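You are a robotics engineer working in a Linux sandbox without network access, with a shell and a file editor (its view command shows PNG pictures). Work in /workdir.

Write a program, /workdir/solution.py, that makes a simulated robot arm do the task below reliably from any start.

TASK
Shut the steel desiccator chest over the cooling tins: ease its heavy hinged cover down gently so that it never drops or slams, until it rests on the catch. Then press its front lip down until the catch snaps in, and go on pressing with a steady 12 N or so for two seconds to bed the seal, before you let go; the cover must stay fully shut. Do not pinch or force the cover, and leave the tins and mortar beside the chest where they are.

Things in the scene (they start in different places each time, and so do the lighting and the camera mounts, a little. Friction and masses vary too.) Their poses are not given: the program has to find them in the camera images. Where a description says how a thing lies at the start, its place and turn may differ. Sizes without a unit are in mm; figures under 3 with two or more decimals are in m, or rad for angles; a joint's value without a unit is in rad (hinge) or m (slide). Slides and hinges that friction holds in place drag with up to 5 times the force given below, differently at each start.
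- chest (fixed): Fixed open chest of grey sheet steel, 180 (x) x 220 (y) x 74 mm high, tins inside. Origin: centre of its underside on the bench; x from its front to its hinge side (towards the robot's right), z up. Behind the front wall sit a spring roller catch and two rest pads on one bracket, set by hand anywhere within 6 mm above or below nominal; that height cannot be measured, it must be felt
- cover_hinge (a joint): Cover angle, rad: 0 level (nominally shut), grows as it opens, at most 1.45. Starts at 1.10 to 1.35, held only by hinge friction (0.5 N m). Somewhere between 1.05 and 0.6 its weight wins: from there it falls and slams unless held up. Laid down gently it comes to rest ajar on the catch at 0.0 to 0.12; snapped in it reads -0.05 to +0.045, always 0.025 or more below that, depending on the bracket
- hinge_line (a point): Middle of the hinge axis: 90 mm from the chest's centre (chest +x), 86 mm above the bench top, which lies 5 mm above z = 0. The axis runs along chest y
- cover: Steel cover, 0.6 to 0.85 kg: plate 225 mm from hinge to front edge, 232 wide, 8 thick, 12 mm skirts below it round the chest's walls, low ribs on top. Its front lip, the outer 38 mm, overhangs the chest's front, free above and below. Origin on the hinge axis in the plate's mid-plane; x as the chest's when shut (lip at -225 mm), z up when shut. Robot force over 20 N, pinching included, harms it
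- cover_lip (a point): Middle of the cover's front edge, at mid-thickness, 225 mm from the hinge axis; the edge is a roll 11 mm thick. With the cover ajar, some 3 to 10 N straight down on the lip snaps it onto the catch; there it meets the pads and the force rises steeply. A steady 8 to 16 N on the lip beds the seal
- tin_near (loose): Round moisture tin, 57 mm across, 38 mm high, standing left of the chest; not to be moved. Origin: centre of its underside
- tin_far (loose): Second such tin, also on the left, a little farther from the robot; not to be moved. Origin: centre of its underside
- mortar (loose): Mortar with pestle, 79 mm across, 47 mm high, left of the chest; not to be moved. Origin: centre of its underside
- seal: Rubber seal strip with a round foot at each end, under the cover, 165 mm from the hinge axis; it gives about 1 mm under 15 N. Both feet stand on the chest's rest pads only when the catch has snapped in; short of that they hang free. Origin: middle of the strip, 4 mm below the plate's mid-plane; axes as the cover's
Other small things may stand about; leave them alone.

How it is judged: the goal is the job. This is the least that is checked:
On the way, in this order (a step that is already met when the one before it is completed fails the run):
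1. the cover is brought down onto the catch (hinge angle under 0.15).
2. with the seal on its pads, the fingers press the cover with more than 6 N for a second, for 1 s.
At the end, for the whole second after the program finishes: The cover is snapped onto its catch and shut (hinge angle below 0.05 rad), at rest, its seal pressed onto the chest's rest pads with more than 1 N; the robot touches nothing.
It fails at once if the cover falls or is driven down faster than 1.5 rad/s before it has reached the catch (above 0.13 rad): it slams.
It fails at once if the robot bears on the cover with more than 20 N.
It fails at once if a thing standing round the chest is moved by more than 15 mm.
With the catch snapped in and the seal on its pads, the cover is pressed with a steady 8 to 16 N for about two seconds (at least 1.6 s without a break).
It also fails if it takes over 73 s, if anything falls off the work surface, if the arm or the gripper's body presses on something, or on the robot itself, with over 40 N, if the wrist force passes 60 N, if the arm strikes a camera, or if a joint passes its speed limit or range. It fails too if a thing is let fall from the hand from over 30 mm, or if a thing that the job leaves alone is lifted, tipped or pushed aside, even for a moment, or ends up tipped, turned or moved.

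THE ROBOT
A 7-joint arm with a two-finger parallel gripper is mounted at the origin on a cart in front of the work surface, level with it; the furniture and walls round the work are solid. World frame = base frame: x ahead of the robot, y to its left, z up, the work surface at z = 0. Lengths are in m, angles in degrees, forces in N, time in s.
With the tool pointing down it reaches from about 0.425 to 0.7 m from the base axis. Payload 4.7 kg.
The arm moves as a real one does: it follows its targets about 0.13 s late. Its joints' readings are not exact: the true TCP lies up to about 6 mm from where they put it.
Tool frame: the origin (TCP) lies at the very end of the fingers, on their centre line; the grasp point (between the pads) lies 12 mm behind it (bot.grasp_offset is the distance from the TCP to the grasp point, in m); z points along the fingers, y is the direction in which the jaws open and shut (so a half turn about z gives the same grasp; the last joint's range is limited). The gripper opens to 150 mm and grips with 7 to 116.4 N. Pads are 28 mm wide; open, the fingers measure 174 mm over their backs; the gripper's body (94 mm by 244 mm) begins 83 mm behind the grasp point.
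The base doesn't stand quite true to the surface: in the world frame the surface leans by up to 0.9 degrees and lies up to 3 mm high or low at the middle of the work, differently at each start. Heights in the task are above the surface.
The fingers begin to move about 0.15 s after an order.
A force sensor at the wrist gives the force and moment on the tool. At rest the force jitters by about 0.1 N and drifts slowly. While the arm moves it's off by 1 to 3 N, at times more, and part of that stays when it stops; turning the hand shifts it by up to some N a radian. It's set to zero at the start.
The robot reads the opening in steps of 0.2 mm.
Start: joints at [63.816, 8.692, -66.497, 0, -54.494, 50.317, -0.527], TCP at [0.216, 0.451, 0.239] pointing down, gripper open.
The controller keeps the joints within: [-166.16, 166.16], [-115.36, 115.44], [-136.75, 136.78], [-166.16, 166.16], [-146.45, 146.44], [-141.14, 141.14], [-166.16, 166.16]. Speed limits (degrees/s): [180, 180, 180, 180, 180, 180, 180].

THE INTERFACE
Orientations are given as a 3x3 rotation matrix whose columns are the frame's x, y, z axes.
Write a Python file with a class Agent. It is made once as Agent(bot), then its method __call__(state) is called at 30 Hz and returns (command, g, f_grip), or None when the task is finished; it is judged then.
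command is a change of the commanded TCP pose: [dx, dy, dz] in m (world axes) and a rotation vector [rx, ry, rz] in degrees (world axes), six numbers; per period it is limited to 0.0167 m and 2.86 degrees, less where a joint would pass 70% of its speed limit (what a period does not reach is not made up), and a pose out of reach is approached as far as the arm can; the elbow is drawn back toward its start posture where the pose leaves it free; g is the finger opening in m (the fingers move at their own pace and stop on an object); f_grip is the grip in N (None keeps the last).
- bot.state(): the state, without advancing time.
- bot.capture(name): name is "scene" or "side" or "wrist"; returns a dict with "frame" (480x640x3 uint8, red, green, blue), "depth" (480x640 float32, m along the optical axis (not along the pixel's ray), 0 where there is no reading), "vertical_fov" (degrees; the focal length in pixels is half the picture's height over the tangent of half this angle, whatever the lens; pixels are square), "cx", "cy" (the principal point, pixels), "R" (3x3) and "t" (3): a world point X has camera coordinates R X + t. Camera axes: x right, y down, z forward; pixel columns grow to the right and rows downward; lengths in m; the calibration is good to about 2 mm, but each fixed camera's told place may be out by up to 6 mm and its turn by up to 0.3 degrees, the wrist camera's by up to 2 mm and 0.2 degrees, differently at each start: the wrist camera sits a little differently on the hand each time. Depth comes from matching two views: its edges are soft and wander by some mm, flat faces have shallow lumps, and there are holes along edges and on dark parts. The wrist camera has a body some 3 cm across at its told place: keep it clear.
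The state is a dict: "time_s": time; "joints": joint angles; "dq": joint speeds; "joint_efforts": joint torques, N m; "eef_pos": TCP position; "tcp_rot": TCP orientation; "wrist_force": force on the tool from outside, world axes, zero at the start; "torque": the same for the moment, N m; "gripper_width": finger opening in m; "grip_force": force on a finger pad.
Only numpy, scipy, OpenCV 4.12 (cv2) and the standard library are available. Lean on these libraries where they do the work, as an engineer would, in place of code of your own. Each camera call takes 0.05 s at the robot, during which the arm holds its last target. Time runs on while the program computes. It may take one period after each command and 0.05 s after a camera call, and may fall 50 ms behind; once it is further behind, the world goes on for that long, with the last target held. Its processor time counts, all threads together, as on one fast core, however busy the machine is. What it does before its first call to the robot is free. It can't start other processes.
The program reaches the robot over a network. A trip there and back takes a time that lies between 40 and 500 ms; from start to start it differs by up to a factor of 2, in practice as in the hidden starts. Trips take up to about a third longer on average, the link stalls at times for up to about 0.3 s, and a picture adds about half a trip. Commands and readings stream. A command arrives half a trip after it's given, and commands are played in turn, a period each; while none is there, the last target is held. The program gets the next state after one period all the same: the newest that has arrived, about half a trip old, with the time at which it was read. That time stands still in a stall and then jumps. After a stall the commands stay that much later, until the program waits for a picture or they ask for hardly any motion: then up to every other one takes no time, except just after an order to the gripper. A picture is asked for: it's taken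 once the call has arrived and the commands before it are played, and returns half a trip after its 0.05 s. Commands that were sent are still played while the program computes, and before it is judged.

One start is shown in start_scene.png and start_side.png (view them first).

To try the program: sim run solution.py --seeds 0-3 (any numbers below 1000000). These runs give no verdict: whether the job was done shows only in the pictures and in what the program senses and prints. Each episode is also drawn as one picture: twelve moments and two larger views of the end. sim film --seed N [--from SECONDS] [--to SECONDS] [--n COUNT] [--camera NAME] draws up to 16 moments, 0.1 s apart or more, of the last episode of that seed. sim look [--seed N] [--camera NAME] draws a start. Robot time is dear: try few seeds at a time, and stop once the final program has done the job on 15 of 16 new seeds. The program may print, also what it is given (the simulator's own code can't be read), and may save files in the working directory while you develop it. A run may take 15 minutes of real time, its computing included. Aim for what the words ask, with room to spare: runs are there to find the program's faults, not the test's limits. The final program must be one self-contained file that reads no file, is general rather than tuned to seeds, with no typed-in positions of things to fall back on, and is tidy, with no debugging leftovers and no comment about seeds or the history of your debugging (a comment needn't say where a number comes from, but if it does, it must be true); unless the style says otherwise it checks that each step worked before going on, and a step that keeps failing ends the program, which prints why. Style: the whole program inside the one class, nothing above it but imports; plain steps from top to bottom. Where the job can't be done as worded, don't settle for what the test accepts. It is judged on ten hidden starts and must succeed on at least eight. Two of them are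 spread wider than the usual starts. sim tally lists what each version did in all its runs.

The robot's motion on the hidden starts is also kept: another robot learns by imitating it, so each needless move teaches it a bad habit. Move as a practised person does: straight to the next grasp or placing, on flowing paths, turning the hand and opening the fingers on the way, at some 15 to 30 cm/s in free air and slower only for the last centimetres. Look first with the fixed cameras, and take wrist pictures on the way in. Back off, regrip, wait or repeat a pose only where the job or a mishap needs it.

View /workdir/start_scene.png

View /workdir/start_side.png

```bash
cd /workdir; ls -la; sim --help; sim run --help; sim look --help; sim film --help; nproc; python3 -c "import matplotlib"
```

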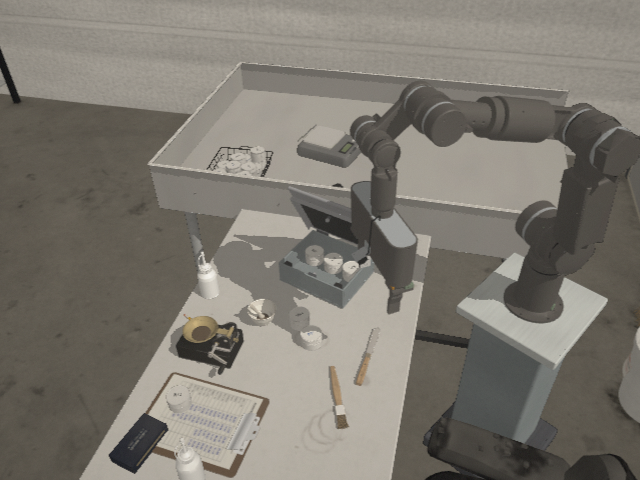

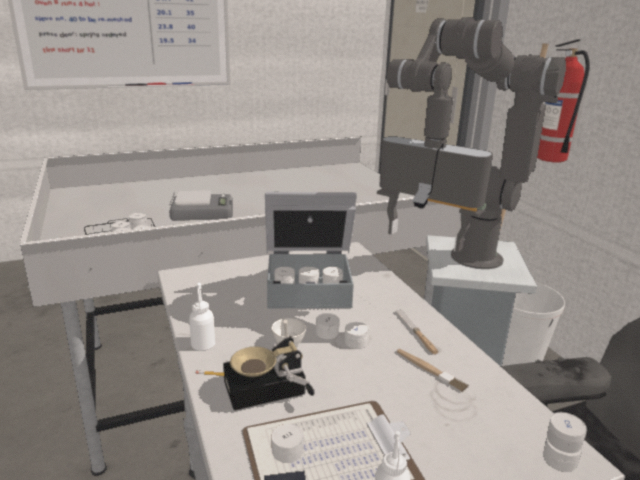

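```text
total 840
drwxr-xr-x  3 agent agent   4096 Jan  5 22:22 .
drwxr-xr-x 23 root  root    4096 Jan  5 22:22 ..
drwxr-xr-x  2 agent agent   4096 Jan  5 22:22 pics
-rw-r--r--  1 agent agent 415517 Jan  1  1970 start_scene.png
-rw-r--r--  1 agent agent 429183 Jan  1  1970 start_side.png
usage: sim [-h] {run,look,film,tally} ...

positional arguments:
  {run,look,film,tally}

options:
  -h, --help            show this help message and exit
usage: sim run [-h] [--seeds SEEDS] [--film] program

positional arguments:
  program

options:
  -h, --help     show this help message and exit
  --seeds SEEDS
  --film
usage: sim look [-h] [--seed SEED] [--camera CAMERA]

options:
  -h, --help       show this help message and exit
  --seed SEED
  --camera CAMERA
usage: sim film [-h] [--seed SEED] [--from START] [--to STOP] [--n N]
                [--camera CAMERA]

options:
  -h, --help       show this help message and exit
  --seed SEED
  --from START
  --to STOP
  --n N
  --camera CAMERA
4
Traceback (most recent call last):
  File "<string>", line 1, in <module>
    import matplotlib
ModuleNotFoundError: No module named 'matplotlib'
```

```bash
cd /workdir; mkdir -p data; cat > grab.py <<'E'
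import numpy as np, pickle, time
class Agent:
    def __init__(s,bot): s.bot=bot
    def __call__(s,st):
        d={'st':st}
        for n in ('scene','side','wrist'):
            d[n]=s.bot.capture(n); print(n,s.bot.state()['time_s'])
        k=abs(hash(d['side']['t'].tobytes()))%100000
        pickle.dump(d,open('data/g%d.pkl'%k,'wb')); print(k, st, s.bot.grasp_offset)
        for n in ('scene','side','wrist'): print(n,d[n]['vertical_fov'],d[n]['R'],-d[n]['R'].T@d[n]['t'])
        return None
E
sim run grab.py --seeds 0-5; ls data pics
```

```text
seed 0: ran (1.9 s)
  peaks (forces smoothed over 0.04 s; joint_speed as a share of its limit): {'wrist_N': 4.47, 'joint_speed': 0.02}
  printed:
    scene 0.15
    side 0.3667
    wrist 0.5583
    64850 {'time_s': 0.0, 'joints': array([ 63.92982401,   9.11114693, -67.13414664,   0.25603233,
           -54.79921129,  50.09881385,  -0.53421198]), 'dq': array([-0.22388417, -0.67629604,  1.36597981, -0.10166268,  0.99525975,
            4.10712484,  0.03143019]), 'joint_efforts': array([-1.25767711e-01, -2.87128395e+01,  2.27905546e+01, -9.07915437e-01,
            2.71054335e+00,  2.66803260e-01,  2.04836592e-02]), 'eef_pos': array([0.21167702, 0.44765823, 0.2294506 ]), 'tcp_rot': array([[-0.42995359, -0.90276238, -0.01264895],
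           [-0.90263144,  0.4301158 , -0.01602748],
           [ 0.01990952,  0.00452627, -0.99979154]]), 'wrist_force': array([0., 0., 0.]), 'torque': array([-0.00156828, -0.00101442, -0.00235895]), 'grip_force': 0.0, 'gripper_width': 0.149935} 0.0115
    scene 46.077975996503106 [[-0.72706175 -0.6860629  -0.02643711]
     [-0.42709821  0.48209891 -0.76496259]
     [ 0.53755775 -0.54488379 -0.64353191]] [-0.35652047  1.17815382  1.15077566]
    side 49.28942973497315 [[-0.99326044 -0.11514412 -0.01324861]
     [-0.03326956  0.39273786 -0.91904848]
     [ 0.11102626 -0.91241373 -0.39392177]] [0.31314243 1.58473359 0.72169006]
    wrist 50.158448879633944 [[ 0.90286104 -0.42991257 -0.00413876]
     [-0.41260013 -0.86912861  0.27272073]
     [-0.12084318 -0.24452127 -0.96208434]] [0.27070171 0.51416982 0.43015919]
seed 1: ran (1.84 s)
  peaks (forces smoothed over 0.04 s; joint_speed as a share of its limit): {'wrist_N': 0.33, 'joint_speed': 0.0}
  printed:
    scene 0.1417
    side 0.3167
    wrist 0.4917
    35525 {'time_s': 0.0, 'joints': array([ 64.13631919,   9.06753451, -66.51824157,   0.2558294 ,
           -54.78692283,  50.53440162,  -0.53281045]), 'dq': array([-0.09089399, -0.00513651,  0.24177488,  0.08652242,  0.06363584,
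            0.06151654,  0.04967574]), 'joint_efforts': array([-3.75040509e-01, -2.81420547e+01,  3.46626340e+01, -9.11157073e-01,
            2.94123601e+00,  6.61523959e-02,  2.02589194e-02]), 'eef_pos': array([0.21053382, 0.44938   , 0.23464267]), 'tcp_rot': array([[-0.42672395, -0.90431765, -0.01078213],
           [-0.90424412,  0.42683672, -0.01236907],
           [ 0.01578778,  0.0044715 , -0.99986537]]), 'wrist_force': array([0., 0., 0.]), 'torque': array([ 0.00232783, -0.00532597,  0.00157574]), 'grip_force': 0.0, 'gripper_width': 0.149935} 0.0115
    scene 46.077975996503106 [[-0.69881226 -0.71528983  0.00467838]
     [-0.4629658   0.44729575 -0.76523799]
     [ 0.54527434 -0.53692362 -0.64373048]] [-0.32638263  1.2070605   1.15302918]
    side 49.28942973497315 [[-0.99506852 -0.09904995  0.0052673 ]
     [-0.04486527  0.40209076 -0.91449993]
     [ 0.08846324 -0.91022641 -0.40455177]] [0.33964062 1.59631098 0.73264581]
    wrist 50.158448879633944 [[ 0.90426556 -0.42695104 -0.00407405]
     [-0.41012877 -0.87121103  0.26978832]
     [-0.11873577 -0.24228941 -0.96291104]] [0.26909938 0.51520603 0.4353401 ]
seed 2: ran (1.76 s)
  peaks (forces smoothed over 0.04 s; joint_speed as a share of its limit): {'wrist_N': 0.09, 'joint_speed': 0.0}
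  printed:
    scene 0.1167
    side 0.275
    wrist 0.425
    634 {'time_s': 0.0, 'joints': array([ 63.8156556 ,   9.07414653, -66.51633969,   0.25395295,
           -54.77751877,  50.1525893 ,  -0.5338449 ]), 'dq': array([ 0.04362635,  0.05624211,  0.17605721, -0.10025752,  0.06784369,
            0.03581073,  0.0198921 ]), 'joint_efforts': array([-6.50638085e-02, -2.88653543e+01,  3.46030841e+01, -9.02096471e-01,
            2.75597296e+00,  1.99056312e-01, -3.51389279e-03]), 'eef_pos': array([0.21415685, 0.45042824, 0.23458367]), 'tcp_rot': array([[-0.43183279, -0.90191949, -0.0078535 ],
           [-0.90190835,  0.43188201, -0.00626589],
           [ 0.00904312,  0.00437732, -0.99994953]]), 'wrist_force': array([0., 0., 0.]), 'torque': array([ 0.00058626,  0.00305854, -0.0016658 ]), 'grip_force': 0.0, 'gripper_width': 0.149935} 0.0115
    scene 46.077975996503106 [[-0.70385124 -0.71029739 -0.00842923]
     [-0.4531443   0.45810697 -0.76472103]
     [ 0.54704084 -0.53443019 -0.64430637]] [-0.36452869  1.17543796  1.15531524]
    side 49.28942973497315 [[-0.99319381 -0.11337291 -0.02669549]
     [-0.02224773  0.40963899 -0.91197639]
     [ 0.11432893 -0.90517539 -0.40937319]] [0.33368506 1.58302894 0.73877843]
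    wrist 50.158448879633944 [[ 0.90191432 -0.43189623 -0.00402624]
     [-0.41569684 -0.8705407   0.26335342]
     [-0.11724636 -0.23584852 -0.96469102]] [0.27242357 0.51472936 0.43582452]
seed 3: ran (1.71 s)
  peaks (forces smoothed over 0.04 s; joint_speed as a share of its limit): {'wrist_N': 0.34, 'joint_speed': 0.0}
  printed:
    scene 0.1083
    side 0.25
    wrist 0.3833
    61646 {'time_s': 0.0, 'joints': array([ 63.50325792,   9.07424516, -66.51656767,   0.25630782,
           -54.77926097,  50.14858498,  -0.53228731]), 'dq': array([-0.05853514,  0.06343211,  0.06792419, -0.0920564 , -0.0232054 ,
           -0.06920257, -0.00115485]), 'joint_efforts': array([ 3.72787019e-01, -2.88766430e+01,  3.46350954e+01, -8.55957840e-01,
            2.71453711e+00,  4.30859465e-02,  2.44321059e-02]), 'eef_pos': array([0.21659798, 0.44927161, 0.23457811]), 'tcp_rot': array([[-0.4367591 , -0.89954375, -0.00790807],
           [-0.89953339,  0.43680836, -0.00617505],
           [ 0.00900904,  0.00441657, -0.99994966]]), 'wrist_force': array([0., 0., 0.]), 'torque': array([-0.00154927, -0.00215377, -0.00329349]), 'grip_force': 0.0, 'gripper_width': 0.149935} 0.0115
    scene 46.077975996503106 [[-0.69018219 -0.72361704  0.00518833]
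     [-0.45965197  0.43285353 -0.77547268]
     [ 0.55889946 -0.53760226 -0.6313598 ]] [-0.36903068  1.19414931  1.14284451]
    side 49.28942973497315 [[-0.98965352 -0.14313364  0.00993325]
     [-0.06720006  0.40123829 -0.91350533]
     [ 0.12676774 -0.90472128 -0.40670548]] [0.30179576 1.58507434 0.72432404]
    wrist 50.158448879633944 [[ 0.89949195 -0.43691884 -0.0040211 ]
     [-0.42054912 -0.86821483  0.26332764]
     [-0.11854398 -0.23517002 -0.96469808]] [0.2752776  0.51321308 0.43581664]
seed 4: ran (1.71 s)
  peaks (forces smoothed over 0.04 s; joint_speed as a share of its limit): {'wrist_N': 0.12, 'joint_speed': 0.0}
  printed:
    scene 0.1083
    side 0.25
    wrist 0.3833
    74686 {'time_s': 0.0, 'joints': array([ 64.13204799,   9.06749271, -66.51793199,   0.25455808,
           -54.78688859,  50.52973412,  -0.53280208]), 'dq': array([-0.01031315, -0.04653221,  0.06766672,  0.05145675,  0.03084871,
           -0.05159212, -0.01128522]), 'joint_efforts': array([-2.47053057e-01, -2.81712766e+01,  3.46280307e+01, -9.11533049e-01,
            2.91845009e+00,  8.74473470e-02, -8.82466033e-03]), 'eef_pos': array([0.21058992, 0.44938846, 0.23464509]), 'tcp_rot': array([[-0.42679771, -0.90428352, -0.0107254 ],
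           [-0.90421083,  0.42690927, -0.01229819],
           [ 0.01569983,  0.00444919, -0.99986685]]), 'wrist_force': array([0., 0., 0.]), 'torque': array([ 0.00611738, -0.00439376,  0.00656937]), 'grip_force': 0.0, 'gripper_width': 0.149935} 0.0115
    scene 46.077975996503106 [[-0.705593   -0.70846548  0.01466915]
     [-0.46583496  0.44814802 -0.76299485]
     [ 0.53398156 -0.54519723 -0.64623809]] [-0.33512994  1.21301365  1.17343999]
    side 49.28942973497315 [[-0.98946447 -0.14058561  0.03457959]
     [-0.08644981  0.38214487 -0.92004985]
     [ 0.11613135 -0.91334604 -0.39027237]] [0.32602755 1.5989216  0.73373418]
    wrist 50.158448879633944 [[ 0.90426075 -0.4269612  -0.00407835]
     [-0.41014457 -0.8712213   0.26973114]
     [-0.11871788 -0.24223457 -0.96292704]] [0.2691084  0.51521111 0.43533425]
seed 5: ran (2.04 s)
  peaks (forces smoothed over 0.04 s; joint_speed as a share of its limit): {'wrist_N': 0.05, 'joint_speed': 0.0}
  printed:
    scene 0.1167
    side 0.5
    wrist 0.6917
    28287 {'time_s': 0.0, 'joints': array([ 63.94801615,   9.07439318, -66.51687982,   0.25431461,
           -54.77520297,  50.09762055,  -0.53298539]), 'dq': array([-0.08781559, -0.08013399,  0.14882926, -0.01490125,  0.08431117,
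           -0.17082743, -0.05241193]), 'joint_efforts': array([-1.54851302e-01, -2.89412149e+01,  3.46450046e+01, -9.51865383e-01,
            2.70536543e+00,  2.81057853e-02,  2.95653645e-02]), 'eef_pos': array([0.21327172, 0.45124814, 0.23457773]), 'tcp_rot': array([[-0.42976777, -0.90290903, -0.00741245],
           [-0.90290351,  0.42980943, -0.005395  ],
           [ 0.00805713,  0.00437414, -0.99995797]]), 'wrist_force': array([0., 0., 0.]), 'torque': array([-0.00051699,  0.00138382,  0.00221827]), 'grip_force': 0.0, 'gripper_width': 0.149935} 0.0115
    scene 46.077975996503106 [[-0.70221764 -0.71173462 -0.01800612]
     [-0.43650206  0.45036984 -0.77886646]
     [ 0.56245564 -0.53907405 -0.62693128]] [-0.34959928  1.20060324  1.15246746]
    side 49.28942973497315 [[-0.99545857 -0.0928698  -0.02091472]
     [-0.01978372  0.41672857 -0.90881566]
     [ 0.09311729 -0.90427457 -0.41667333]] [0.341697   1.57616838 0.73260361]
    wrist 50.158448879633944 [[ 0.90289502 -0.42984235 -0.00401789]
     [-0.41383515 -0.87172395  0.26236962]
     [-0.11628006 -0.23522948 -0.96495909]] [0.27131703 0.51550496 0.43591909]
6 run
data:
g28287.pkl
g35525.pkl
g61646.pkl
g634.pkl
g64850.pkl
g74686.pkl

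pics:
```

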